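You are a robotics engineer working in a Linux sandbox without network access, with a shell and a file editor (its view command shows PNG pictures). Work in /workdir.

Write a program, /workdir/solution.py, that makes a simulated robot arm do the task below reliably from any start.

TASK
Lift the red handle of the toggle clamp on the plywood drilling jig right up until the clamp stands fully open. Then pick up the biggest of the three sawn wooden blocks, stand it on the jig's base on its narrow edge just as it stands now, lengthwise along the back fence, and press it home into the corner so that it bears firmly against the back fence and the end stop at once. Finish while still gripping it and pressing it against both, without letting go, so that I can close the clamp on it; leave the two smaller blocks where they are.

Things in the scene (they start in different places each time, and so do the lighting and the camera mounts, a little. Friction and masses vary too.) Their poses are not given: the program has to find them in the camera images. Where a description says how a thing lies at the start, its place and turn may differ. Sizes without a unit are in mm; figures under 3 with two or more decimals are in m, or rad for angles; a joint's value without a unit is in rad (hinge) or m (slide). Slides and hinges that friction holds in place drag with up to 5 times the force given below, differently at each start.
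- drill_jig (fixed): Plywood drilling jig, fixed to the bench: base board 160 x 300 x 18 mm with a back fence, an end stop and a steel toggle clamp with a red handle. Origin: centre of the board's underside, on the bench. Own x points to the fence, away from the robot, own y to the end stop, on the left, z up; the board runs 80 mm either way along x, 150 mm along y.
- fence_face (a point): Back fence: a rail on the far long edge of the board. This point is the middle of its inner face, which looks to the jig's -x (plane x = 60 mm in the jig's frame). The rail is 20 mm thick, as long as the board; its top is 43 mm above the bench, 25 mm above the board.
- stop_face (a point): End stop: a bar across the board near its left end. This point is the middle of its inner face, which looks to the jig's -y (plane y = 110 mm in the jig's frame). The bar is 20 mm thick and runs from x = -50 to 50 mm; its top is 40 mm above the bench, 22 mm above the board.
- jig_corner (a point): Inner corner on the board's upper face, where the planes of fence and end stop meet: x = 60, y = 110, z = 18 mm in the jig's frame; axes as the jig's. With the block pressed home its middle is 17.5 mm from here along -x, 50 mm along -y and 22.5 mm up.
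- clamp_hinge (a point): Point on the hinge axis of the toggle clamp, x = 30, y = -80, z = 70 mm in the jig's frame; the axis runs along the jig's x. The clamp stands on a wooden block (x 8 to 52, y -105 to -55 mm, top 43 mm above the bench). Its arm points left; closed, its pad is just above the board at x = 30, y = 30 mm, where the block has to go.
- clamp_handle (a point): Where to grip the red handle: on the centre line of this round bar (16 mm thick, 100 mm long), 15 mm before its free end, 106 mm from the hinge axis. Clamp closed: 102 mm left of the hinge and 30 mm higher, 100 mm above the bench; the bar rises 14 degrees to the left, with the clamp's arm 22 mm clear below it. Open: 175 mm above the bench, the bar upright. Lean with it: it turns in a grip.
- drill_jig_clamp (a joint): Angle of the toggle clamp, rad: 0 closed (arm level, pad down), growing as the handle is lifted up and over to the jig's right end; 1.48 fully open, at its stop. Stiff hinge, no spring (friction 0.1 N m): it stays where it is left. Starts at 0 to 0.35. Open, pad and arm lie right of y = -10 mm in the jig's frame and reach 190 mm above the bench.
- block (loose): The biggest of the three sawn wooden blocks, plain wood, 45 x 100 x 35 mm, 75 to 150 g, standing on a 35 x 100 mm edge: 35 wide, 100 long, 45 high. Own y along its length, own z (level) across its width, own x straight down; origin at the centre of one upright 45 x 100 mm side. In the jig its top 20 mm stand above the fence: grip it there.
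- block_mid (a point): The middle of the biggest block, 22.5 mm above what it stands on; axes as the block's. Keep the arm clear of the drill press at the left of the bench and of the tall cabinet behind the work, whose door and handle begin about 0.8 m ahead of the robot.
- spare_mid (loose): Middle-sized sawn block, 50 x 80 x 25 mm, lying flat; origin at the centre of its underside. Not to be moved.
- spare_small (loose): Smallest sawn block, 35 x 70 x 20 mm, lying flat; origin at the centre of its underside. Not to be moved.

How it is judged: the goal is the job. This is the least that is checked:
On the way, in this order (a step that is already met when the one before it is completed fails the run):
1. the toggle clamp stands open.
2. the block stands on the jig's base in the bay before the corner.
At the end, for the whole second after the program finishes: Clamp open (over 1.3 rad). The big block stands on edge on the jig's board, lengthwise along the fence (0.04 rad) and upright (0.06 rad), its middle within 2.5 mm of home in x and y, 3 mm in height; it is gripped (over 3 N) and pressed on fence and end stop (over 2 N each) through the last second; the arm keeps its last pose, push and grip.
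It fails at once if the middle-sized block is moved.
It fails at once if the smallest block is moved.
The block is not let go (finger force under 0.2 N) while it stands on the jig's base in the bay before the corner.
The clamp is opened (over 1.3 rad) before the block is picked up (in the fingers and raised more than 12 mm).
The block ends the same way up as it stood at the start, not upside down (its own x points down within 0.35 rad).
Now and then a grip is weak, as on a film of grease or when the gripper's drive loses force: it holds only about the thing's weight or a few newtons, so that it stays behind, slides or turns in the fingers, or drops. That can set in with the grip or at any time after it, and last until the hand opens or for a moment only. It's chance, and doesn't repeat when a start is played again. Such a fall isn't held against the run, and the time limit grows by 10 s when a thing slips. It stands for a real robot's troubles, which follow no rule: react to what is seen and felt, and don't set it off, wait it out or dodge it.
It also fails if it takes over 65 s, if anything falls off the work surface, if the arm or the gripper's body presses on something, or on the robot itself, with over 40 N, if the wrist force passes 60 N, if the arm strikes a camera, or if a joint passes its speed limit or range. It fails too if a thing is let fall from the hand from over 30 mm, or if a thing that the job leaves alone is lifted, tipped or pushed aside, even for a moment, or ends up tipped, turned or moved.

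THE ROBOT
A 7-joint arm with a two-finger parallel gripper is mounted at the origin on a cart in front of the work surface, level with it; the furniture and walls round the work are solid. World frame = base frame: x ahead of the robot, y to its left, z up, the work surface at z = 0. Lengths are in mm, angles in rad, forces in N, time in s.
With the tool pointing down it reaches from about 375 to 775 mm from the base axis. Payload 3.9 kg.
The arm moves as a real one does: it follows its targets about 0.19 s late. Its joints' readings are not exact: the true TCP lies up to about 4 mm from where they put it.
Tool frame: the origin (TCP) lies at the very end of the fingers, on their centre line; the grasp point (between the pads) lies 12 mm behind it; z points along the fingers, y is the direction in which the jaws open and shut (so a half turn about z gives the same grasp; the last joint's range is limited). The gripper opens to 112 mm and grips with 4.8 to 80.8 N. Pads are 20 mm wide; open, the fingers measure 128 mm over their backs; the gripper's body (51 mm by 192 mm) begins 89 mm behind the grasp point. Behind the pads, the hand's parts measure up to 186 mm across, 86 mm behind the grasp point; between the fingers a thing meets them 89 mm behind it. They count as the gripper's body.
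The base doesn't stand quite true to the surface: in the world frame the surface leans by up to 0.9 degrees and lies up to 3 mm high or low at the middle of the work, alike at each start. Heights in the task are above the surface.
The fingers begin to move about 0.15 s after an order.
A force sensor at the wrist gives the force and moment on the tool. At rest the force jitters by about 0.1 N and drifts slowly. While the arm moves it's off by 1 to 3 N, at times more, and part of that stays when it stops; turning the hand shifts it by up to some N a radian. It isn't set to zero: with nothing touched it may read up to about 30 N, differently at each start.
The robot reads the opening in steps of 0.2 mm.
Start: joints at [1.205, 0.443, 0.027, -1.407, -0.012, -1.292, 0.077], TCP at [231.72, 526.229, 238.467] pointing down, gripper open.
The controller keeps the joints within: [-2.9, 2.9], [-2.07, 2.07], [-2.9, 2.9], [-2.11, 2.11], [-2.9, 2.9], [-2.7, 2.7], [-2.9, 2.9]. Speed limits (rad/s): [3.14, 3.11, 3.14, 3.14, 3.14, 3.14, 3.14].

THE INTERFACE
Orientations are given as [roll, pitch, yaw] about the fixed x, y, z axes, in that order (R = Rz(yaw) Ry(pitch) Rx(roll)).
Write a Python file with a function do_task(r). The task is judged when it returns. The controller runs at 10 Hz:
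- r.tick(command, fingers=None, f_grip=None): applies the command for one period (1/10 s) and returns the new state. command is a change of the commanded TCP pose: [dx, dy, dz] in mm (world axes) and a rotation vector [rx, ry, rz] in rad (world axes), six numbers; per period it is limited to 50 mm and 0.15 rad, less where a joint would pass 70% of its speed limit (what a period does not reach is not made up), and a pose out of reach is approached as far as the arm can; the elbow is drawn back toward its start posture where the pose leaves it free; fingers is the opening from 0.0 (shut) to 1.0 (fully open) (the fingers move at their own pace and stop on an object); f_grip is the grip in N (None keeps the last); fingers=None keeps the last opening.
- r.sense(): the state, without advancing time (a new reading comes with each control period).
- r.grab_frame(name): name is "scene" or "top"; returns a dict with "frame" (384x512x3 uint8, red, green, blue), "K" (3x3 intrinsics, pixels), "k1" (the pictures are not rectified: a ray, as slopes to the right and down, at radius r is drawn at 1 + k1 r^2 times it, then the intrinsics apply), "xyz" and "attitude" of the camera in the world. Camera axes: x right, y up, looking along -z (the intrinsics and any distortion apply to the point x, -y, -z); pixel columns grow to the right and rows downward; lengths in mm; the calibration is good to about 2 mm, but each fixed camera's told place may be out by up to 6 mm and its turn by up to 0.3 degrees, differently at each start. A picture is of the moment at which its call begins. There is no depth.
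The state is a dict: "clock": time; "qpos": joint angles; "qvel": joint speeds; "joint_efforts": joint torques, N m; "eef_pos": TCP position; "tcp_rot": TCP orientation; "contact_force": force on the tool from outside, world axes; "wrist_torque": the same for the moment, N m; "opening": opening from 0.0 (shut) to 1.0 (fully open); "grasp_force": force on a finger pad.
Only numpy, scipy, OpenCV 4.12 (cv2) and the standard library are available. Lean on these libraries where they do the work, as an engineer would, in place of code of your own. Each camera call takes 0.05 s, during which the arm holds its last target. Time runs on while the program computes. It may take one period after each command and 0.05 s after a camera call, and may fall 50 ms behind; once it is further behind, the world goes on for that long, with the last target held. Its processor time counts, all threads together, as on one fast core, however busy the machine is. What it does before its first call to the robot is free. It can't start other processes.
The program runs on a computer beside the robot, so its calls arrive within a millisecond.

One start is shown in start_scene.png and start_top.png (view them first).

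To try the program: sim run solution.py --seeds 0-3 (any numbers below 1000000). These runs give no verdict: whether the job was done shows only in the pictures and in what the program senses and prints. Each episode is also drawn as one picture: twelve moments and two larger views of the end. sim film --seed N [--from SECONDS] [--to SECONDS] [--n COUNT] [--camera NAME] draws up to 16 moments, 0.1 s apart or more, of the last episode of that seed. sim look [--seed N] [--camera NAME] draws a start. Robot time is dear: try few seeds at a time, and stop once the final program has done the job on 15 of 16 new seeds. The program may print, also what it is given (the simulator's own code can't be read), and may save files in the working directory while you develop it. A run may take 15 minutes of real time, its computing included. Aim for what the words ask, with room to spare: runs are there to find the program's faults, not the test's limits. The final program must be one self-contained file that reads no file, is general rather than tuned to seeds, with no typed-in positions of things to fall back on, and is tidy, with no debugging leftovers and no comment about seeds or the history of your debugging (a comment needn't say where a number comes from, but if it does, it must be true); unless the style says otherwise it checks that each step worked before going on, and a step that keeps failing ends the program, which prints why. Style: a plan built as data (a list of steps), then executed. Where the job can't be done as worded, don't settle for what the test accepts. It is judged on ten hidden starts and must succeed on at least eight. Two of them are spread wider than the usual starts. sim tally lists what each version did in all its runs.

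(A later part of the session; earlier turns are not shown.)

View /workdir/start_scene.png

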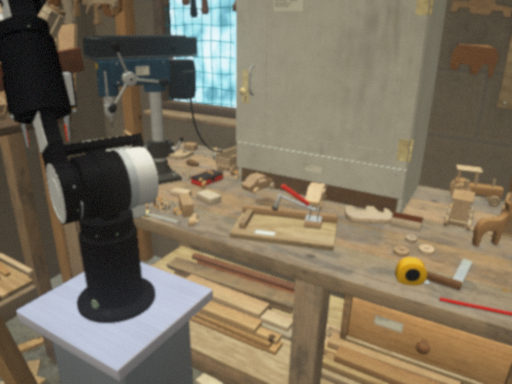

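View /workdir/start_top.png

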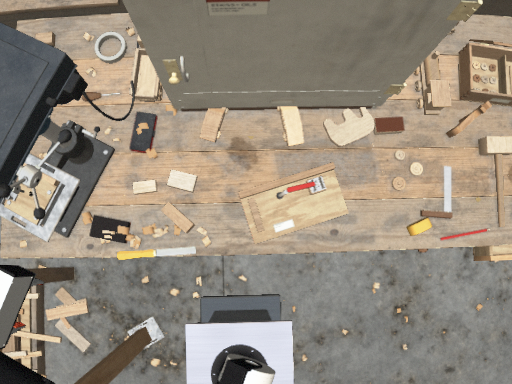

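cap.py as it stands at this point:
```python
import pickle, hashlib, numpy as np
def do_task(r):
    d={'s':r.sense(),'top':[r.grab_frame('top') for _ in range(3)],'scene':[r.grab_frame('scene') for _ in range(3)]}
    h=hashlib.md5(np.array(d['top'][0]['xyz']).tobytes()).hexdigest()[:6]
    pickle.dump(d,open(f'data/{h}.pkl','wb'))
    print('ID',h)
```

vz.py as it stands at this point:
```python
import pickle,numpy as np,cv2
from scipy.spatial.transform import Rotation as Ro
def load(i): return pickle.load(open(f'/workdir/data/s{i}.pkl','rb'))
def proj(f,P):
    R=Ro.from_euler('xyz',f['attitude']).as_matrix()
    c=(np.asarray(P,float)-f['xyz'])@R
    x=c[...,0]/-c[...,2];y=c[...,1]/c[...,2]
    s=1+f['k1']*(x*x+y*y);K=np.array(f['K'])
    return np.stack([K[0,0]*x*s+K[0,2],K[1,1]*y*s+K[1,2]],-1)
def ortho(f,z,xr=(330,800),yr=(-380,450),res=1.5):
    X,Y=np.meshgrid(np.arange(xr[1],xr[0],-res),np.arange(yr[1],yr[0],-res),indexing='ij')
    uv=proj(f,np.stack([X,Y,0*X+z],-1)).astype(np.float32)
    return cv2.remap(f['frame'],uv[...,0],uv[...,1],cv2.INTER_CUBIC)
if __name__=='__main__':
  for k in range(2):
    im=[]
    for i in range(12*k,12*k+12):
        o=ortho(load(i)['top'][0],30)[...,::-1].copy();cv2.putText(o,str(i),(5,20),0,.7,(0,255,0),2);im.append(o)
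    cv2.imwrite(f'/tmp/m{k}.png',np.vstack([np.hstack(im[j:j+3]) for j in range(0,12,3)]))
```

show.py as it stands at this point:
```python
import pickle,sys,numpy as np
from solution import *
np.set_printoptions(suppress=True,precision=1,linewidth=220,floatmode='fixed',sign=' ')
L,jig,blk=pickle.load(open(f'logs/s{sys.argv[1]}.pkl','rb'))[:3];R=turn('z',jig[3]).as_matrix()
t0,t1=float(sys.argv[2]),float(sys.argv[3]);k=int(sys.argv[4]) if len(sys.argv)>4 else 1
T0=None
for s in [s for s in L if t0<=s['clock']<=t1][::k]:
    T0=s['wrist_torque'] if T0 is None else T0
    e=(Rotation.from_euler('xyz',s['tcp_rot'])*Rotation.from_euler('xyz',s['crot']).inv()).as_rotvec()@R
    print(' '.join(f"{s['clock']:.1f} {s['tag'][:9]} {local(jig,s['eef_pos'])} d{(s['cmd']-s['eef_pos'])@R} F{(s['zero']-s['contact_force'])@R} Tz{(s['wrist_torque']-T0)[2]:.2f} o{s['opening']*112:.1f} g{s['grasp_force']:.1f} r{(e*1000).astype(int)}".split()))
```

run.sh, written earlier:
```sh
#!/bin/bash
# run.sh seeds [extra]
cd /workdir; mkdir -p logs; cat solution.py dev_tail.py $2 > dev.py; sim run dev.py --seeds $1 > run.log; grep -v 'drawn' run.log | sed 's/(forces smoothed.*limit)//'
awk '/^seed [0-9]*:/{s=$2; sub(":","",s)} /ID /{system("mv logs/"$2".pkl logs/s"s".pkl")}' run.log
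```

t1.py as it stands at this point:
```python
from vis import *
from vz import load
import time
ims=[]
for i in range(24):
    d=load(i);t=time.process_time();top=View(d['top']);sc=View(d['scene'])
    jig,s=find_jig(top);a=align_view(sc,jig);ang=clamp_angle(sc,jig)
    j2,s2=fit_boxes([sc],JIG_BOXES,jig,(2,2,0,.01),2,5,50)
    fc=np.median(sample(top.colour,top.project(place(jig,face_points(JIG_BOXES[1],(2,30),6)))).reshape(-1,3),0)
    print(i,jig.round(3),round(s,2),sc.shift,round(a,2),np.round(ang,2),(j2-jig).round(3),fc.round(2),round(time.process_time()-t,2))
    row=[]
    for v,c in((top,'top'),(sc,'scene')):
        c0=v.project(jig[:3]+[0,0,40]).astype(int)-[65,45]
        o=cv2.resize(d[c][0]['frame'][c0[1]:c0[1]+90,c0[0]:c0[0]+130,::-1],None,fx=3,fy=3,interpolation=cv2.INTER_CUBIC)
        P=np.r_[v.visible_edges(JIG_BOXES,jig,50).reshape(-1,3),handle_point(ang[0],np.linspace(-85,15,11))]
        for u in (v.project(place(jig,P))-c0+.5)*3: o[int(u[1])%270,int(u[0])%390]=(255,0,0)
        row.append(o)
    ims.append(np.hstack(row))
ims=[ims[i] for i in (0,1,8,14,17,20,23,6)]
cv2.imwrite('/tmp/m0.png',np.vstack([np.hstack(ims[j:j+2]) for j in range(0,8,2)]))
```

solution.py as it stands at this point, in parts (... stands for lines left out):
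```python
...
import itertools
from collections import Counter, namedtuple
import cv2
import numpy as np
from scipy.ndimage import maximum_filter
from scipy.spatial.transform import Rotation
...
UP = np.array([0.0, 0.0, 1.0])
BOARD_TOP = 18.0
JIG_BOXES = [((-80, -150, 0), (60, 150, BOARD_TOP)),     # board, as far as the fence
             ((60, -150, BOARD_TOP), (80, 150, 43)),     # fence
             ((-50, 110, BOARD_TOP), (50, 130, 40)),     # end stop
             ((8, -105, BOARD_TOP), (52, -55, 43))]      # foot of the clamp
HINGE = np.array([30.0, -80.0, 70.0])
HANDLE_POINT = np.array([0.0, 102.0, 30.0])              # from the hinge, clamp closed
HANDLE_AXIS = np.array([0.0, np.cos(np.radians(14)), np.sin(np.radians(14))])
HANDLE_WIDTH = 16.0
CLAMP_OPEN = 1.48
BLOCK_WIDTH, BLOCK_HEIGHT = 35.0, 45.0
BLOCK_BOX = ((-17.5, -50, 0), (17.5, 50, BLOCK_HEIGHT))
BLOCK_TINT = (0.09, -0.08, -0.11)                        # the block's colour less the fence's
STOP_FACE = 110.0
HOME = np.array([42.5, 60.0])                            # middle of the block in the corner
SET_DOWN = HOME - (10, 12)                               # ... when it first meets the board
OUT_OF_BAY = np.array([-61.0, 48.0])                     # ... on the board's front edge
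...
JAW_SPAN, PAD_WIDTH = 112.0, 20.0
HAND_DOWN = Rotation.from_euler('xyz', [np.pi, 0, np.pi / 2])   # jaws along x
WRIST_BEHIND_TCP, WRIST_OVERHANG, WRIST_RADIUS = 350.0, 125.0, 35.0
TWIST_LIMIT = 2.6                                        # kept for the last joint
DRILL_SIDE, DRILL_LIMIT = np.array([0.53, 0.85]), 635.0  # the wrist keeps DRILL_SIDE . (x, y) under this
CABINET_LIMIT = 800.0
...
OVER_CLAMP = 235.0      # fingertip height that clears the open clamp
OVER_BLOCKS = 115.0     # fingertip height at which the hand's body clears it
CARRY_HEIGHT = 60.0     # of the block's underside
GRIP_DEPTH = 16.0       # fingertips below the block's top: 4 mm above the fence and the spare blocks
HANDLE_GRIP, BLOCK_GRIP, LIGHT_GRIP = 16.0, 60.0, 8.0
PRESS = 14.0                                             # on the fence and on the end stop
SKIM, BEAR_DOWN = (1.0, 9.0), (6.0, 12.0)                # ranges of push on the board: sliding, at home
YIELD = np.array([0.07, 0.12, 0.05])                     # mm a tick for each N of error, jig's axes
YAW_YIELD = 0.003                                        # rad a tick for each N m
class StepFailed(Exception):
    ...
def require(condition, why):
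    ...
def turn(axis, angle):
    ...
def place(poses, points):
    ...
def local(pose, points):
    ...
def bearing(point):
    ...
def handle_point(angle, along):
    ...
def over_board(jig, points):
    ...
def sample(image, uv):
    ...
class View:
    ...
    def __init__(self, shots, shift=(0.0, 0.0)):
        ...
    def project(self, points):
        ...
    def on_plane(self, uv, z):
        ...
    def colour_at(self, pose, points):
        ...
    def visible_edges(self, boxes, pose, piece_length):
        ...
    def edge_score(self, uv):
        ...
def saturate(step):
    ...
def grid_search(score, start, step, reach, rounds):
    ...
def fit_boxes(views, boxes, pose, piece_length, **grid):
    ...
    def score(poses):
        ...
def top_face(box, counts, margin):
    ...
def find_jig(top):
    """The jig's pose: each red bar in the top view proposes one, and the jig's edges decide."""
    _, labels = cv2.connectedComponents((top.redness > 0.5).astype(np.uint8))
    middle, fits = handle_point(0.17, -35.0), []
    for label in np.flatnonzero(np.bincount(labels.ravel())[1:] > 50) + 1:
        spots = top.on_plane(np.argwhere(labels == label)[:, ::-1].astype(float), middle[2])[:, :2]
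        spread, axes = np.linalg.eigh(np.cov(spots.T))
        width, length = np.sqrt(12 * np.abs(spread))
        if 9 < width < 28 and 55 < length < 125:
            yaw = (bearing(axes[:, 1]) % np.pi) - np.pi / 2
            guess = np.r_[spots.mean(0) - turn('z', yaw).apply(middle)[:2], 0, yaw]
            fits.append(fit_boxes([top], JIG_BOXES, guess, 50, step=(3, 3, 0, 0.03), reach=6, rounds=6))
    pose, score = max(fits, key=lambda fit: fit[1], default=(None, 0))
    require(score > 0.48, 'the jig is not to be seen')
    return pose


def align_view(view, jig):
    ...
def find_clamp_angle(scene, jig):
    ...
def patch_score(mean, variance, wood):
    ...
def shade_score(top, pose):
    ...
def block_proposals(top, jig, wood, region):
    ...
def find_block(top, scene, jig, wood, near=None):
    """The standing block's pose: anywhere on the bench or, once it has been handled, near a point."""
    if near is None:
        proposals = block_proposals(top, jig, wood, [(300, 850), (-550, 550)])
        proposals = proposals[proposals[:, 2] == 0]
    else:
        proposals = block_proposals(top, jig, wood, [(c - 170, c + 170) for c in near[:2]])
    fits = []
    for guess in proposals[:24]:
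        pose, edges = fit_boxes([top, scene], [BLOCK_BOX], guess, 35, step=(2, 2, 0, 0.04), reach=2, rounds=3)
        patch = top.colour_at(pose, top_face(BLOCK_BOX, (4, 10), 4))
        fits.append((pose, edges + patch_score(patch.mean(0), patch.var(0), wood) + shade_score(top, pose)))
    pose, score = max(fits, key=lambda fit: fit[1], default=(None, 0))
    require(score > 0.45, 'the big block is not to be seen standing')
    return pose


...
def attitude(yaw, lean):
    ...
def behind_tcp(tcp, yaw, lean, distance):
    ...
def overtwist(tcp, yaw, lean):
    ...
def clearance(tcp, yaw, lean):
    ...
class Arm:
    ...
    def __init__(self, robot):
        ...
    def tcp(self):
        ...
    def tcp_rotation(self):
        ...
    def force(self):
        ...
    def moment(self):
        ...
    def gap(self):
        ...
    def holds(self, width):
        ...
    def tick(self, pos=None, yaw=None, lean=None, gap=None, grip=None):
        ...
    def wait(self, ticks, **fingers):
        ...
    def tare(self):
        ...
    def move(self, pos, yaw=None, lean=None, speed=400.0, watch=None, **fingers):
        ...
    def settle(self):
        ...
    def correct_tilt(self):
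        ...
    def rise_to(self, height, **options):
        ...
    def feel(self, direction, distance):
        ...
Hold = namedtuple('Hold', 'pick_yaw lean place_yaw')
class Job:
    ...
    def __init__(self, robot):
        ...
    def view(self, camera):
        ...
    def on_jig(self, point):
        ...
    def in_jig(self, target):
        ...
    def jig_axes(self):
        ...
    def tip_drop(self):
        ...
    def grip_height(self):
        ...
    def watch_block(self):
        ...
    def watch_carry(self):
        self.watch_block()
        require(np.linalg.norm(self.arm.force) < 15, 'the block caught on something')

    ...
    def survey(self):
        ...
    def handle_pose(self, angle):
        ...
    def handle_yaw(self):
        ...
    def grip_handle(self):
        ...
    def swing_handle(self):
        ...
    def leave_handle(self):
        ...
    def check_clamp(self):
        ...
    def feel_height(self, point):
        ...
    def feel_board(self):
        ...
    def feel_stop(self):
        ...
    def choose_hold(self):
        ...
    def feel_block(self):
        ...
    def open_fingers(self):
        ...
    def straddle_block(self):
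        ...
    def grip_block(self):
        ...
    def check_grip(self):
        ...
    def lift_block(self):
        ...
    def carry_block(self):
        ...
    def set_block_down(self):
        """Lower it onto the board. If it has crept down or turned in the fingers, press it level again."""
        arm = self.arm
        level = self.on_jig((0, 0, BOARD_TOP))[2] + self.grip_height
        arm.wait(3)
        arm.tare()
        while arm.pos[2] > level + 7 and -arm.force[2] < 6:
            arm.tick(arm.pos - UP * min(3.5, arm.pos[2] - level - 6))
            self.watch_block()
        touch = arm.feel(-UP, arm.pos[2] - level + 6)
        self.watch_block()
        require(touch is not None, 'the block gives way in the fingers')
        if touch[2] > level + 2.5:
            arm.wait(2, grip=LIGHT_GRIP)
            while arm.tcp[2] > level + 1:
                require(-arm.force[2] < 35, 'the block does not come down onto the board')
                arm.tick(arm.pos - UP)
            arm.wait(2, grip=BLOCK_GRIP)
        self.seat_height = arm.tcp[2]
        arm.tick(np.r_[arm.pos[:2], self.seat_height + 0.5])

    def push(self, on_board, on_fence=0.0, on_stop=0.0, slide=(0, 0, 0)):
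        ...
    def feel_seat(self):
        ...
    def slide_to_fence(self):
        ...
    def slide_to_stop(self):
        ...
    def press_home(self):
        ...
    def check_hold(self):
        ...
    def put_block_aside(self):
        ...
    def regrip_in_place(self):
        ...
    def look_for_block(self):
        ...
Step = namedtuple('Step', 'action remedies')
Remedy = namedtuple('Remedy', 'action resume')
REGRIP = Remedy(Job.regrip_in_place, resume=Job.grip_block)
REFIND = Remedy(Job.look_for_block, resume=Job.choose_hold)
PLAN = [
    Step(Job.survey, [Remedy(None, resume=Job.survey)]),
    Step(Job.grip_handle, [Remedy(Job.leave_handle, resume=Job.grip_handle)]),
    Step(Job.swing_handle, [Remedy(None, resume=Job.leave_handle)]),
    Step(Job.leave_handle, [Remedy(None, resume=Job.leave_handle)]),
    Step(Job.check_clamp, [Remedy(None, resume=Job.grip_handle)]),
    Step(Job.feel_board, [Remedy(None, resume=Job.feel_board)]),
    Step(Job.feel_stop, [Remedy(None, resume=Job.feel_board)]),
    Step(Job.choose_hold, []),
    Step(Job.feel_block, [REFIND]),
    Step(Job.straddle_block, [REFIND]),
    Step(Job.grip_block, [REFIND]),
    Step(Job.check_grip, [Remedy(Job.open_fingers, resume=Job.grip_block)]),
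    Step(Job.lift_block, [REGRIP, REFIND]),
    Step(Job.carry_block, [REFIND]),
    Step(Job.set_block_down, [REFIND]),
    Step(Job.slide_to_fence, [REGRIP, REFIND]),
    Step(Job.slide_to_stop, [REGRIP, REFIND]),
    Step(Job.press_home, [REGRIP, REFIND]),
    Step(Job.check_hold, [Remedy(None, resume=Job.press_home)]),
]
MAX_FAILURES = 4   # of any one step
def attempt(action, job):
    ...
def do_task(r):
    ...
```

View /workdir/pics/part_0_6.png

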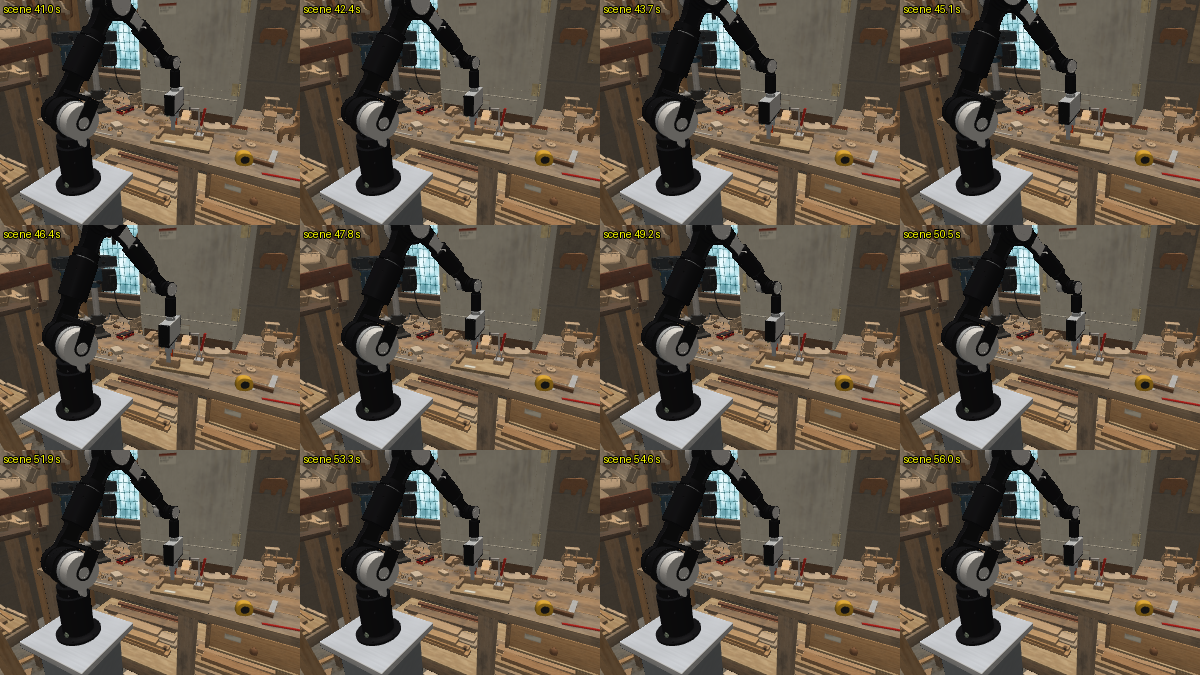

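```bash
cd /workdir; python3 - <<'E'
s=open('solution.py').read()
def rep(a,b):
    global s
    assert s.count(a)==1,a
    s=s.replace(a,b)
rep("level + 2.5:","level + 1.8:")
rep("""            while arm.tcp[2] > level + 1:
                require(-arm.force[2] < 35, 'the block does not come down onto the board')
                arm.tick(arm.pos - UP)
            arm.wait(2, grip=BLOCK_GRIP)
""","""            while arm.tcp[2] > level + 1.3:
                require(-arm.force[2] < 30, 'the block does not come down onto the board')
                arm.tick(arm.pos - 0.8 * UP)
            arm.tick(np.r_[arm.pos[:2], arm.tcp[2] - 1])
            arm.wait(3, grip=BLOCK_GRIP)
""")
rep("np.linalg.norm(self.arm.force) < 15","np.linalg.norm(self.arm.force) < 20")
rep("""        pose, edges = fit_boxes([top, scene], [BLOCK_BOX], guess, 35, step=(2, 2, 0, 0.04), reach=2, rounds=3)
""","""        pose, _ = fit_boxes([top, scene], [BLOCK_BOX], guess, 35, step=(2, 2, 0, 0.04), reach=2, rounds=3)
        above, aside = (v.edge_score(v.project(place(pose, v.visible_edges([BLOCK_BOX], pose, 35))))
                        for v in (top, scene))
        edges = (above + max(aside, 0.42)) / 2   # the arm's shoulder may hide the block from the side
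""")
open('solution.py','w').write(s)
E
sim run cap.py --seeds 100-139 > cap.log; awk '/^seed/{s=$2; sub(":","",s)} /ID/{system("mv data/"$2".pkl data/s"s".pkl")}' cap.log
cat > t3.py <<'E'
import numpy as np,cv2,sys
src=open('solution.py').read().replace("    pose, score = max(fits, key=lambda fit: fit[1], default=(None, 0))\n","    pose, score = max(fits, key=lambda fit: fit[1], default=(None, 0)); FITS[:]=fits\n")
FITS=[];exec(src)
from vz import load
np.set_printoptions(suppress=True,precision=2,linewidth=200)
ims=[]
for i in list(range(100,140))+list(range(24)):
    d=load(i);top=View(d['top'][:2]);sc=View(d['scene'][:2])
    jig=find_jig(top);js=max(f[1] for f in FITS);align_view(sc,jig);a=find_clamp_angle(sc,jig)
    wood=np.median(top.colour_at(jig, top_face(JIG_BOXES[1], (2, 30), 6)), 0) + BLOCK_TINT
    b=find_block(top,sc,jig,wood);bs=max(f[1] for f in FITS);n=int(np.argmax([f[1] for f in FITS]))
    o=max([f for f in FITS if np.linalg.norm(f[0][:2]-b[:2])>30],key=lambda f:f[1])
    lean = max(np.linspace(-0.5, 0.5, 51), key=lambda a: min(clearance(b[:3], b[3], a), 15) - 30 * abs(a))
    print(i,jig[[0,1,3]],f'{js:.2f} a{a:.2f}',b[[0,1,3]],f'n{n} {bs:.2f} m{bs-o[1]:.2f} lean {lean:.2f} clr {clearance(b[:3],b[3],lean):.0f}')
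    if i>=100:
        c0=top.project(b[:3]+[0,0,22]).astype(int)-[32,28]
        o=cv2.resize(d['top'][0]['frame'][c0[1]:c0[1]+56,c0[0]:c0[0]+64,::-1],None,fx=3,fy=3,interpolation=cv2.INTER_CUBIC)
        for u in (top.project(place(b,top.visible_edges([BLOCK_BOX],b,35).reshape(-1,3)))-c0+.5)*3: o[int(u[1]),int(u[0])]=(255,0,0)
        cv2.putText(o,str(i),(2,14),0,.5,(0,90,0),1);ims.append(o)
cv2.imwrite('/tmp/m0.png',np.vstack([np.hstack(ims[j:j+8]) for j in range(0,40,8)]))
E
python3 t3.py
```

View /tmp/m0.png

```text
100 [ 530.6  -290.53    0.02] 0.66 a0.37 [544.   218.     0.44] n0 0.81 m0.30 lean 0.00 clr 59
101 [ 534.17 -227.43    0.19] 0.66 a0.11 [566.   189.     0.47] n3 0.78 m0.23 lean 0.00 clr 68
102 [ 536.15 -281.4     0.1 ] 0.64 a0.26 [658.   21.    0.5] n0 0.78 m0.28 lean 0.00 clr 45
103 [ 481.34 -280.64    0.27] 0.66 a0.32 [543.5  106.5   -0.14] n0 0.81 m0.41 lean 0.00 clr 141
104 [ 492.94 -206.3     0.05] 0.65 a0.14 [636.    41.     0.01] n0 0.76 m0.34 lean 0.00 clr 68
105 [ 490.38 -196.21    0.16] 0.66 a0.14 [542.   126.5   -0.11] n0 0.77 m0.33 lean 0.00 clr 127
106 [ 535.57 -264.92    0.15] 0.64 a0.34 [599.    30.5   -0.67] n0 0.75 m0.23 lean 0.00 clr 110
107 [ 529.25 -295.64    0.23] 0.69 a0.19 [588.  127.5  -0.6] n2 0.81 m0.28 lean 0.00 clr 101
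108 [ 525.03 -226.57    0.11] 0.68 a0.09 [560.5  226.     0.11] n0 0.85 m0.25 lean 0.00 clr 44
109 [ 540.2  -201.65    0.11] 0.65 a0.21 [595.5  235.5    0.34] n0 0.76 m0.24 lean 0.00 clr 17
110 [ 535.3  -242.47    0.16] 0.66 a0.08 [513.5  201.5   -0.39] n0 0.75 m0.22 lean 0.00 clr 89
111 [ 477.11 -252.53    0.2 ] 0.58 a0.26 [556.   100.     0.05] n1 0.57 m0.14 lean 0.00 clr 139
112 [ 506.86 -147.77    0.01] 0.64 a0.02 [516.   349.    -0.25] n3 0.61 m0.26 lean 0.12 clr 17
113 [ 509.1  -123.89    0.2 ] 0.63 a0.18 [611.   192.    -0.65] n3 0.73 m0.18 lean 0.00 clr 40
114 [ 490.18 -247.44    0.22] 0.67 a0.21 [530.5  171.     0.03] n0 0.85 m0.38 lean 0.00 clr 101
115 [ 549.87 -274.93    0.26] 0.67 a0.02 [508.    -9.    -0.42] n1 0.79 m0.27 lean 0.00 clr 194
116 [ 522.86 -145.54    0.29] 0.63 a0.20 [565.  117.5  -0.4] n1 0.80 m0.25 lean 0.00 clr 121
117 [ 481.64 -125.66    0.11] 0.58 a0.15 [560.5  165.    -0.31] n2 0.63 m0.09 lean 0.00 clr 88
118 [ 481.71 -124.73    0.08] 0.63 a0.18 [587.5  121.5    0.08] n1 0.80 m0.24 lean 0.00 clr 106
119 [458.38 -79.66   0.05] 0.64 a0.28 [582.5 151.    0.2] n1 0.77 m0.17 lean 0.00 clr 86
120 [ 498.77 -308.07    0.21] 0.67 a0.22 [454.    67.5    0.66] n0 0.82 m0.26 lean 0.00 clr 219
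121 [ 497.84 -231.06    0.18] 0.63 a0.20 [557.   131.5   -0.29] n0 0.72 m0.27 lean 0.00 clr 115
122 [ 520.34 -280.38    0.07] 0.65 a0.30 [549.   247.5    0.23] n0 0.81 m0.27 lean 0.00 clr 35
123 [ 535.71 -167.91    0.06] 0.69 a0.09 [488.   181.     0.08] n0 0.72 m0.20 lean 0.00 clr 118
124 [ 480.05 -277.6     0.23] 0.67 a0.23 [583.    74.    -0.25] n0 0.79 m0.31 lean 0.00 clr 118
125 [ 538.34 -250.81    0.07] 0.65 a0.04 [502.5  119.    -0.23] n0 0.80 m0.26 lean 0.00 clr 154
126 [ 497.53 -169.76    0.3 ] 0.65 a0.05 [558.5  247.5   -0.03] n0 0.85 m0.38 lean 0.00 clr 29
127 [ 499.52 -121.32    0.28] 0.62 a0.12 [576.   288.5   -0.42] n2 0.70 m0.17 lean 0.08 clr 15
128 [ 558.12 -284.63    0.13] 0.66 a0.06 [544.5 226.5   0.3] n0 0.68 m0.13 lean 0.00 clr 53
129 [ 492.58 -297.13    0.28] 0.69 a0.28 [636.   178.5    0.62] n0 0.77 m0.30 lean 0.00 clr 36
130 [ 470.32 -304.65    0.13] 0.67 a0.28 [530.5   29.5    0.13] n2 0.70 m0.12 lean 0.00 clr 171
131 [ 508.58 -117.22    0.05] 0.67 a0.03 [583.5  342.     0.46] n1 0.76 m0.26 lean 0.50 clr 14
132 [ 492.56 -171.83    0.27] 0.60 a0.31 [562.   229.5    0.83] n16 0.61 m0.11 lean 0.00 clr 40
133 [ 571.72 -201.08    0.18] 0.63 a0.21 [585.   207.     0.01] n0 0.70 m0.29 lean 0.00 clr 44
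134 [ 565.98 -212.36    0.24] 0.63 a0.11 [527.5  114.5   -0.56] n0 0.77 m0.27 lean 0.00 clr 144
135 [ 526.71 -188.17    0.31] 0.66 a0.08 [483.5  230.5    0.34] n0 0.72 m0.21 lean 0.00 clr 86
136 [ 516.81 -187.57    0.12] 0.64 a0.30 [554.5  189.5   -0.14] n0 0.80 m0.31 lean 0.00 clr 74
137 [ 550.4  -243.62    0.2 ] 0.67 a0.18 [551.   274.5   -0.63] n2 0.77 m0.26 lean 0.02 clr 21
138 [ 481.07 -258.61    0.29] 0.62 a0.31 [582.   221.     0.03] n0 0.79 m0.28 lean 0.00 clr 35
139 [ 492.88 -161.01    0.03] 0.62 a0.34 [558.5  206.5    0.07] n1 0.77 m0.43 lean 0.00 clr 59
0 [ 520.5  -112.29    0.01] 0.65 a0.32 [535.   170.5    0.15] n0 0.75 m0.16 lean 0.00 clr 99
1 [ 538.1  -157.32    0.3 ] 0.66 a0.13 [522.   162.    -0.14] n1 0.75 m0.20 lean 0.00 clr 112
2 [ 558.77 -248.15    0.03] 0.68 a0.22 [547.5   35.5   -0.61] n1 0.68 m0.17 lean 0.00 clr 159
3 [ 527.01 -246.27    0.18] 0.65 a0.03 [572.5   79.5    0.49] n1 0.80 m0.38 lean 0.00 clr 130
4 [ 558.96 -199.28    0.02] 0.66 a0.21 [614.   201.5    0.21] n2 0.81 m0.25 lean 0.00 clr 31
5 [ 483.44 -211.84    0.09] 0.67 a0.02 [677.   165.    -0.51] n0 0.87 m0.30 lean 0.00 clr 23
6 [ 493.78 -241.92    0.13] 0.63 a0.34 [595.5  183.     0.34] n2 0.80 m0.30 lean 0.00 clr 55
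7 [ 480.37 -271.44    0.08] 0.67 a0.10 [520.    17.     0.11] n2 0.72 m0.24 lean 0.00 clr 182
8 [ 496.15 -180.4     0.25] 0.67 a0.32 [502.   149.    -0.82] n0 0.79 m0.40 lean 0.00 clr 133
9 [ 537.55 -197.17    0.24] 0.66 a0.25 [612.   256.5   -0.08] n0 0.82 m0.29 lean 0.10 clr 19
10 [ 523.35 -284.36    0.05] 0.65 a0.20 [600.   258.     0.11] n0 0.67 m0.19 lean 0.08 clr 16
11 [ 523.6  -269.5     0.01] 0.69 a0.06 [494.  113.    0.3] n0 0.70 m0.15 lean 0.00 clr 164
12 [ 497.28 -192.38    0.05] 0.65 a0.13 [618.5   56.     0.53] n0 0.79 m0.43 lean 0.00 clr 86
13 [ 526.18 -263.91    0.09] 0.65 a0.03 [614.   156.5    0.56] n4 0.72 m0.22 lean 0.00 clr 65
14 [ 482.4  -288.35    0.27] 0.63 a0.24 [519.5   65.5    0.14] n3 0.66 m0.22 lean 0.00 clr 182
15 [ 515.86 -245.18    0.02] 0.65 a0.21 [587.5  218.    -0.11] n2 0.74 m0.25 lean 0.00 clr 34
16 [ 491.33 -176.78    0.11] 0.65 a0.24 [548.  178.5  -0.7] n2 0.74 m0.27 lean 0.00 clr 85
17 [ 499.57 -207.52    0.12] 0.66 a0.08 [578.   214.5    0.23] n0 0.78 m0.26 lean 0.00 clr 42
18 [ 555.22 -164.59    0.02] 0.65 a0.35 [654.5 165.5   0.1] n0 0.78 m0.28 lean 0.00 clr 35
19 [524.31 -43.13   0.02] 0.64 a0.12 [565.   342.5   -0.08] n0 0.78 m0.40 lean 0.22 clr 15
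20 [ 545.82 -226.99    0.16] 0.61 a0.16 [641.5   42.     0.22] n1 0.62 m0.22 lean 0.00 clr 59
21 [ 554.76 -126.76    0.03] 0.67 a0.25 [546.5  170.5    0.07] n0 0.78 m0.22 lean 0.00 clr 92
22 [ 501.7  -158.65    0.21] 0.65 a0.18 [526.5  126.    -0.27] n0 0.76 m0.26 lean 0.00 clr 136
23 [ 546.68 -258.12    0.04] 0.65 a0.23 [498.5 202.5   0.7] n3 0.67 m0.11 lean 0.00 clr 97
```

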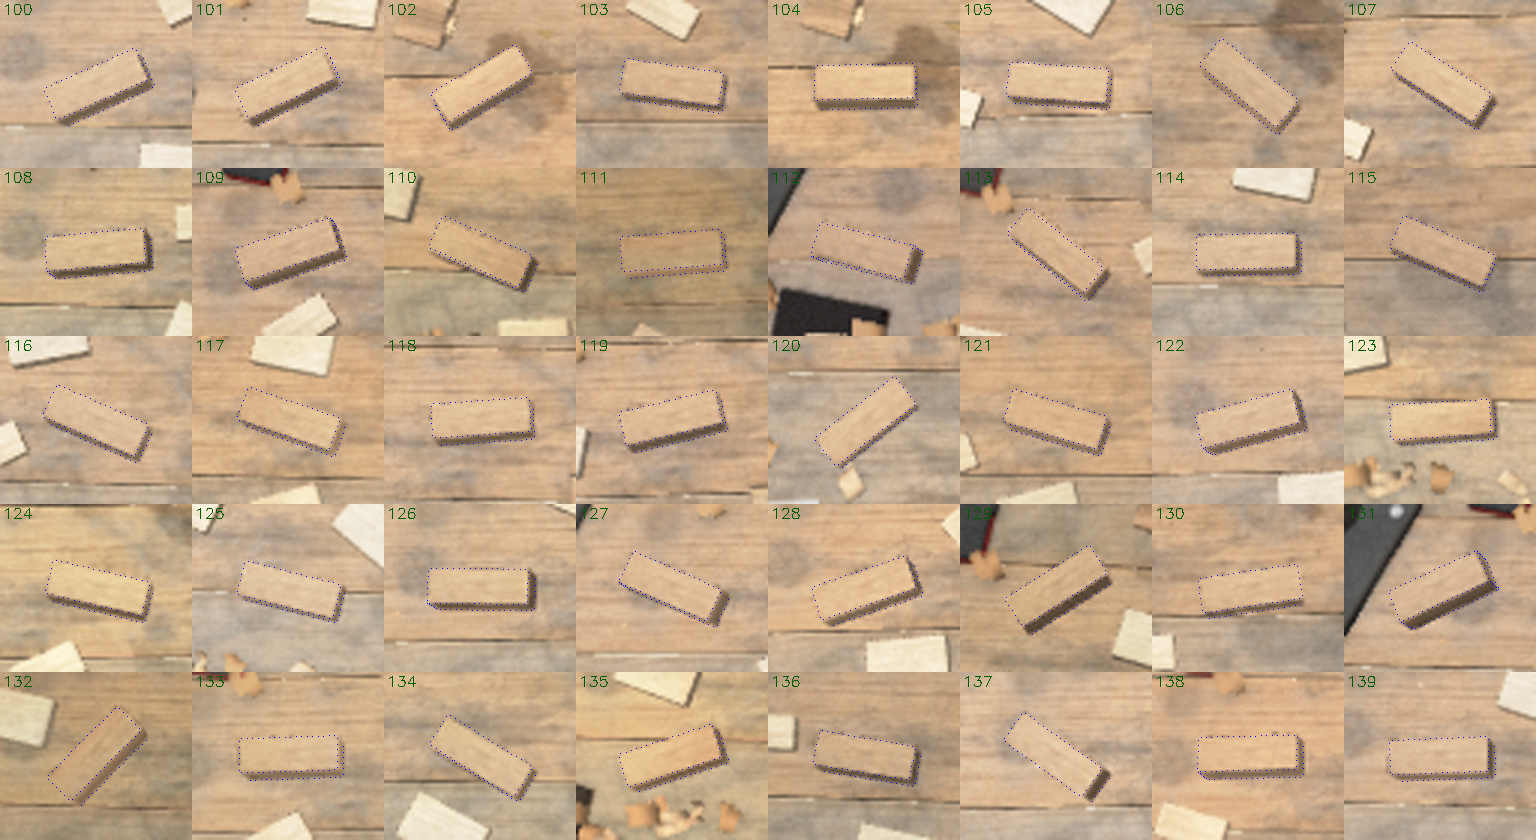

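```bash
cd /workdir; sed -i 's/proposals\[:24\]/proposals[:50]/; s/score > 0.48/score > 0.43/' solution.py; ./run.sh 131; ./run.sh 112; python3 show.py 131 20 34 4; sim film --seed 131 --from 22 --to 37 --n 6 --camera top
```

```text
seed 131: ran (43.23 s, 1.12 s of it while the program computed)
  peaks : {'wrist_N': 24.02, 'joint_speed': 0.47}
  printed:
    Done: the clamp is open and the block is held against the fence and the end stop.
    ID ed150c jig [ 508.58 -117.22    0.      0.05] block [583.5  342.     0.     0.46] off [3.32 0.84 3.28] clamp 1.46 hold [ 0.46  0.5  -3.09]
    end [0.54 1.62 0.57] F [ 13.79  13.75 -10.7 ] dz 0.8 M -0.08 dyaw 0.015 grip 60.0 roterr mrad [ -2.73   2.1  -12.18] maxq [1.2  1.06 1.1  1.95 0.7  1.46 2.08]
1 run
seed 112: ran (41.94 s, 1.34 s of it while the program computed)
  peaks : {'wrist_N': 30.01, 'joint_speed': 0.33}
  printed:
    Done: the clamp is open and the block is held against the fence and the end stop.
    ID dde19e jig [ 506.86 -147.77    0.      0.01] block [516.   349.     0.    -0.25] off [-3.68 -4.42  3.03] clamp 1.48 hold [-0.25  0.1  -3.13]
    end [ 0.58 -3.89  1.19] F [11.64 14.53 -7.97] dz 0.68 M -0.56 dyaw 0.035 grip 59.3 roterr mrad [ 0.07  2.5  -3.31] maxq [1.2  0.68 0.54 1.82 0.29 1.47 2.1 ]
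1 run
20.0 feel_stop [ 19.0 100.7 31.5] d[-0.1 -5.3 -0.4] F[-2.0 5.0 3.7] Tz0.00 o0.5 g2.3 r[ 0 0 -1]
20.4 feel_bloc [ 17.1 95.5 42.0] d[ 2.0 -2.9 31.2] F[-0.9 0.9 1.1] Tz-0.01 o0.5 g0.0 r[ 2 5 2]
20.8 feel_bloc [ 19.5 94.5 106.5] d[ 0.5 2.2 8.5] F[ 0.5 0.5 -0.9] Tz-0.01 o0.5 g0.0 r[ 5 -1 0]
21.2 feel_bloc [ 29.0 128.5 118.1] d[ 9.3 48.3 -3.1] F[-0.3 1.4 0.7] Tz-0.01 o0.5 g0.0 r[-23 -5 -25]
21.6 feel_bloc [ 55.6 244.5 117.4] d[12.5 63.4 -2.4] F[-0.0 0.7 0.9] Tz0.02 o0.5 g0.0 r[-38 -10 -33]
22.0 feel_bloc [ 84.6 372.9 117.5] d[ 9.4 49.1 -2.5] F[-0.9 1.4 -0.8] Tz0.04 o0.5 g0.0 r[-33 -14 -29]
22.4 feel_bloc [ 100.8 448.8 116.6] d[ 0.9 6.7 -6.9] F[-0.8 -0.8 -0.3] Tz0.04 o0.5 g0.0 r[-7 -5 -8]
22.8 feel_bloc [ 102.4 458.4 83.6] d[ -0.7 -3.0 -19.5] F[ 0.0 0.2 0.7] Tz0.06 o0.5 g0.0 r[ 5 0 3]
23.2 feel_bloc [ 102.0 456.1 65.5] d[-0.3 -0.6 -1.4] F[-0.4 0.1 0.1] Tz0.05 o0.5 g0.0 r[ 1 0 0]
23.6 feel_bloc [ 101.6 455.7 64.3] d[ 0.1 -0.3 -2.2] F[ 0.0 0.1 0.4] Tz0.05 o0.5 g0.0 r[ 1 0 0]
24.0 feel_bloc [ 102.1 455.8 60.7] d[-0.4 -0.3 -2.6] F[ 0.0 -0.1 0.2] Tz0.05 o0.5 g0.0 r[ 1 0 0]
24.4 feel_bloc [ 101.9 455.7 56.6] d[-0.2 -0.3 -2.5] F[-0.4 0.2 -0.6] Tz0.06 o0.5 g0.3 r[ 1 0 0]
24.8 feel_bloc [ 101.9 455.9 56.0] d[-0.2 -0.4 6.1] F[ -0.4 2.2 -10.4] Tz0.12 o0.5 g5.2 r[ 2 0 -1]
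25.2 feel_bloc [ 99.1 455.3 60.7] d[ 2.6 0.1 9.4] F[ 0.4 -0.5 0.5] Tz0.06 o0.5 g0.0 r[ 0 8 0]
25.6 straddle_ [ 101.7 455.7 70.2] d[ 0.0 -0.3 -0.1] F[ 0.3 -0.0 0.1] Tz0.05 o26.3 g0.0 r[ 1 0 0]
26.0 straddle_ [ 101.8 455.7 70.5] d[-0.1 -0.3 -3.6] F[ 0.4 0.0 0.5] Tz0.05 o59.9 g0.0 r[ 1 0 0]
26.4 straddle_ [ 104.8 456.2 64.3] d[ -3.1 -0.7 -13.6] F[-0.8 0.2 -0.6] Tz0.06 o59.9 g0.0 r[ 2 -7 0]
26.8 straddle_ [ 102.0 455.8 44.2] d[-0.3 -0.3 -4.1] F[ 0.3 0.1 0.1] Tz0.05 o59.9 g0.0 r[ 1 0 0]
27.2 grip_bloc [ 101.9 455.8 41.0] d[-0.2 -0.3 -0.8] F[ 0.3 0.1 0.5] Tz0.05 o59.9 g0.0 r[ 1 0 0]
27.6 grip_bloc [ 101.9 455.8 40.8] d[-0.2 -0.3 -0.6] F[ 0.2 0.1 0.0] Tz0.06 o37.9 g0.1 r[ 1 0 0]
28.0 grip_bloc [ 101.8 455.8 40.7] d[-0.1 -0.3 -0.6] F[ 0.1 0.1 -1.1] Tz0.05 o34.6 g59.9 r[ 1 0 0]
28.4 lift_bloc [ 101.8 455.7 40.7] d[-0.1 -0.3 3.8] F[-0.2 0.4 -2.3] Tz0.00 o34.6 g59.9 r[ 1 0 0]
28.8 lift_bloc [ 100.0 455.3 53.8] d[ 1.7 0.2 16.3] F[ 0.2 0.6 1.5] Tz0.05 o34.6 g59.9 r[ 0 5 0]
29.2 lift_bloc [ 102.1 455.3 85.6] d[-0.4 0.1 10.1] F[-0.7 0.6 1.6] Tz0.06 o34.6 g59.9 r[ 0 0 0]
29.6 lift_bloc [ 102.1 455.2 99.9] d[-0.4 0.3 0.2] F[-0.1 0.1 1.4] Tz0.06 o34.6 g59.9 r[ 0 0 0]
30.0 carry_blo [ 100.5 455.6 102.0] d[ -0.6 -11.0 -1.9] F[ 0.1 -0.4 0.1] Tz0.03 o34.6 g59.9 r[ 3 0 25]
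30.4 carry_blo [ 96.9 433.6 101.3] d[ -1.8 -18.5 -1.1] F[-0.0 0.1 -0.9] Tz0.01 o34.6 g59.9 r[ 2 0 60]
30.8 carry_blo [ 92.0 395.0 101.5] d[ -3.9 -23.7 -1.4] F[ 0.6 1.1 0.8] Tz0.01 o34.6 g59.9 r[ 2 0 85]
31.2 carry_blo [ 85.4 342.4 101.3] d[ -6.0 -24.5 -1.2] F[-0.6 1.9 -0.3] Tz0.02 o34.6 g59.9 r[ 0 0 98]
31.6 carry_blo [ 75.4 286.0 100.8] d[ -5.5 -26.5 -0.7] F[ 0.6 0.6 0.7] Tz0.11 o34.6 g59.9 r[ 5 4 101]
32.0 carry_blo [ 62.7 225.1 100.5] d[ -2.3 -24.6 -0.4] F[ 1.6 1.0 0.8] Tz0.21 o34.6 g59.9 r[ 11 4 104]
32.4 carry_blo [ 54.1 167.9 101.0] d[ -2.6 -22.4 -0.9] F[ 3.0 -0.1 -0.4] Tz0.38 o34.6 g59.9 r[ 11 0 99]
32.8 carry_blo [ 47.2 123.5 101.4] d[ -3.2 -24.6 -1.3] F[ 2.0 -1.0 0.0] Tz0.50 o34.6 g59.9 r[15 -8 90]
33.2 carry_blo [ 41.3 82.1 103.5] d[ -2.8 -16.7 -3.4] F[ 3.0 -1.8 -0.6] Tz0.56 o34.6 g59.9 r[ 10 -13 63]
33.6 carry_blo [ 36.5 54.9 102.6] d[-0.5 -5.5 -2.5] F[ 1.5 -1.3 0.2] Tz0.57 o34.6 g59.9 r[ 1 -10 27]
picture: /workdir/pics/part_1_131.png
```

View /workdir/pics/part_1_131.png

```bash
cd /workdir; python3 show.py 112 34.4 42 2; python3 show.py 131 34 36 3
```

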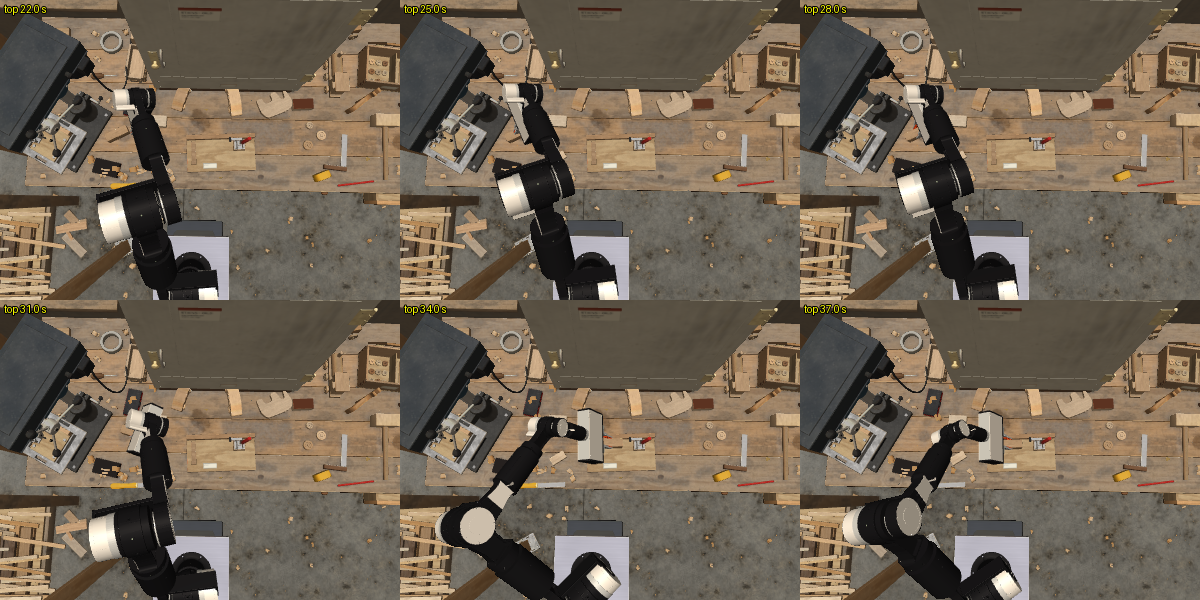

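```text
34.4 set_block [ 30.0 44.1 70.5] d[-1.3 -0.5 -9.9] F[ 0.1 0.0 0.1] Tz0.00 o34.6 g59.5 r[ 0 -5 0]
34.6 set_block [ 29.5 44.0 62.4] d[-0.8 -0.4 -6.3] F[-0.2 -0.2 0.3] Tz0.00 o34.6 g59.5 r[ 0 -2 0]
34.8 set_block [ 29.0 43.9 57.1] d[-0.2 -0.3 -3.0] F[-0.3 0.3 0.1] Tz-0.00 o34.6 g59.5 r[-1 0 0]
35.0 set_block [ 28.7 43.9 54.0] d[ 0.1 -0.2 -1.9] F[-0.3 -0.1 0.3] Tz0.00 o34.6 g59.5 r[-1 1 0]
35.2 set_block [ 28.5 43.3 51.5] d[ 0.2 0.4 -1.4] F[ 1.2 0.7 -10.7] Tz-0.01 o34.6 g59.5 r[-2 2 0]
35.4 slide_to_ [ 28.9 43.0 51.4] d[ 0.9 1.0 1.6] F[ 3.0 -1.7 -21.9] Tz-0.04 o34.6 g59.6 r[-3 3 0]
35.6 slide_to_ [ 29.7 43.0 51.5] d[ 2.1 1.3 2.5] F[ 2.4 0.5 -13.0] Tz-0.02 o34.6 g59.5 r[-4 3 0]
35.8 slide_to_ [ 30.9 43.2 51.5] d[ 2.9 1.1 2.9] F[ 2.7 0.5 -14.2] Tz-0.03 o34.6 g59.5 r[-4 3 0]
36.0 slide_to_ [ 31.2 43.1 51.5] d[ 4.5 1.0 3.5] F[ 3.1 -0.2 -18.1] Tz-0.03 o34.6 g59.5 r[-3 5 0]
36.2 slide_to_ [ 33.0 43.2 51.6] d[ 4.8 0.9 4.1] F[ 2.0 0.7 -11.1] Tz-0.02 o34.6 g59.5 r[-3 6 0]
36.4 slide_to_ [ 34.8 43.4 51.7] d[ 5.0 0.6 4.2] F[ 1.7 0.6 -8.9] Tz0.00 o34.6 g59.5 r[-3 6 0]
36.6 slide_to_ [ 36.7 43.5 51.7] d[ 5.0 0.4 4.2] F[ 1.8 0.1 -9.1] Tz-0.00 o34.6 g59.5 r[-2 7 0]
36.8 slide_to_ [ 37.6 43.4 51.7] d[ 6.1 0.5 4.2] F[ 5.3 -0.5 -13.5] Tz0.07 o34.6 g59.5 r[-2 9 0]
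37.0 slide_to_ [ 37.8 43.4 51.7] d[ 6.8 1.9 4.8] F[ 9.2 -0.9 -15.2] Tz0.18 o34.6 g59.4 r[-2 14 0]
37.2 slide_to_ [ 38.0 43.7 52.2] d[ 6.1 4.2 4.7] F[12.4 3.9 -5.2] Tz0.30 o34.6 g59.3 r[-3 17 0]
37.4 slide_to_ [ 37.9 46.5 52.6] d[ 5.5 4.0 4.2] F[ 7.0 1.9 -1.2] Tz0.17 o34.6 g59.4 r[-2 18 -2]
37.6 slide_to_ [ 37.9 49.0 52.6] d[ 5.3 4.0 4.0] F[ 6.1 1.2 -0.7] Tz0.15 o34.6 g59.4 r[-2 17 -3]
37.8 slide_to_ [ 38.0 51.0 52.5] d[ 5.3 4.7 3.8] F[ 5.9 1.5 -1.0] Tz0.14 o34.6 g59.4 r[-2 16 -4]
38.0 slide_to_ [ 38.0 51.6 52.7] d[ 5.3 6.7 3.5] F[ 5.6 6.4 -2.0] Tz0.20 o34.6 g59.4 r[-4 15 -4]
38.2 slide_to_ [ 38.1 51.8 53.0] d[ 5.3 9.1 2.9] F[ 5.5 11.1 -2.6] Tz0.28 o34.6 g59.3 r[-7 14 -6]
38.4 slide_to_ [ 38.2 52.0 53.4] d[ 5.3 11.5 2.3] F[ 5.2 16.4 -3.5] Tz0.31 o34.6 g59.3 r[-10 13 -6]
38.6 press_hom [ 38.4 52.2 53.5] d[ 6.3 10.3 1.1] F[ 6.0 22.3 -5.4] Tz0.39 o34.6 g59.3 r[-14 13 -5]
38.8 press_hom [ 38.6 52.0 53.0] d[ 7.1 8.5 1.0] F[ 9.6 20.8 -8.0] Tz0.51 o34.6 g59.2 r[-15 14 -7]
39.0 press_hom [ 38.7 51.7 52.2] d[ 7.6 7.5 1.6] F[ 10.9 16.9 -11.7] Tz0.46 o34.6 g59.2 r[-13 15 -7]
39.2 press_hom [ 38.9 51.4 51.7] d[ 7.7 7.2 2.3] F[ 15.5 12.6 -23.6] Tz0.36 o34.6 g59.2 r[-11 16 -7]
39.4 press_hom [ 39.1 51.5 51.8] d[ 7.3 7.5 3.2] F[ 16.2 13.3 -16.0] Tz0.36 o34.6 g59.2 r[-10 17 -7]
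39.6 check_hol [ 39.2 51.7 52.0] d[ 7.0 7.4 3.1] F[13.9 14.0 -9.8] Tz0.38 o34.6 g59.2 r[-10 17 -7]
39.8 check_hol [ 39.3 51.7 52.2] d[ 6.9 7.3 3.0] F[12.5 14.7 -8.3] Tz0.34 o34.6 g59.2 r[-10 17 -5]
40.0 check_hol [ 39.3 51.8 52.2] d[ 6.9 7.3 3.0] F[11.9 14.8 -7.8] Tz0.28 o34.6 g59.3 r[-10 17 -3]
40.2 check_hol [ 39.3 51.8 52.2] d[ 6.9 7.3 3.0] F[11.8 14.6 -7.9] Tz0.26 o34.6 g59.3 r[-10 17 -3]
40.4 check_hol [ 39.3 51.8 52.2] d[ 6.9 7.3 2.9] F[11.7 14.7 -7.8] Tz0.26 o34.6 g59.3 r[-10 17 -3]
34.0 set_block [ 34.9 49.3 101.2] d[ 1.0 -0.6 -1.0] F[ 2.2 -1.2 0.1] Tz0.00 o34.6 g59.9 r[ 0 -1 -1]
34.3 set_block [ 37.1 49.7 101.3] d[-1.2 -1.0 -4.7] F[-0.0 -0.1 0.1] Tz0.01 o34.6 g59.9 r[ 0 -1 0]
34.6 set_block [ 36.1 49.0 93.2] d[-0.3 -0.3 -7.0] F[-0.1 0.6 -0.7] Tz0.00 o34.6 g59.9 r[-1 0 0]
34.9 set_block [ 36.0 48.9 82.7] d[-0.2 -0.2 -7.1] F[ 0.4 0.2 0.7] Tz0.01 o34.6 g59.9 r[-1 0 0]
35.2 set_block [ 36.0 48.9 72.2] d[-0.1 -0.2 -7.1] F[ 0.6 0.3 -0.2] Tz0.01 o34.6 g59.9 r[-1 0 0]
35.5 set_block [ 35.9 48.9 62.8] d[-0.0 -0.2 -3.1] F[ 0.1 -0.2 0.0] Tz0.00 o34.6 g59.9 r[-1 0 0]
35.8 set_block [ 36.1 48.9 59.2] d[-0.2 -0.3 -2.6] F[ 0.2 0.5 0.1] Tz0.00 o34.6 g59.9 r[-1 0 0]
```

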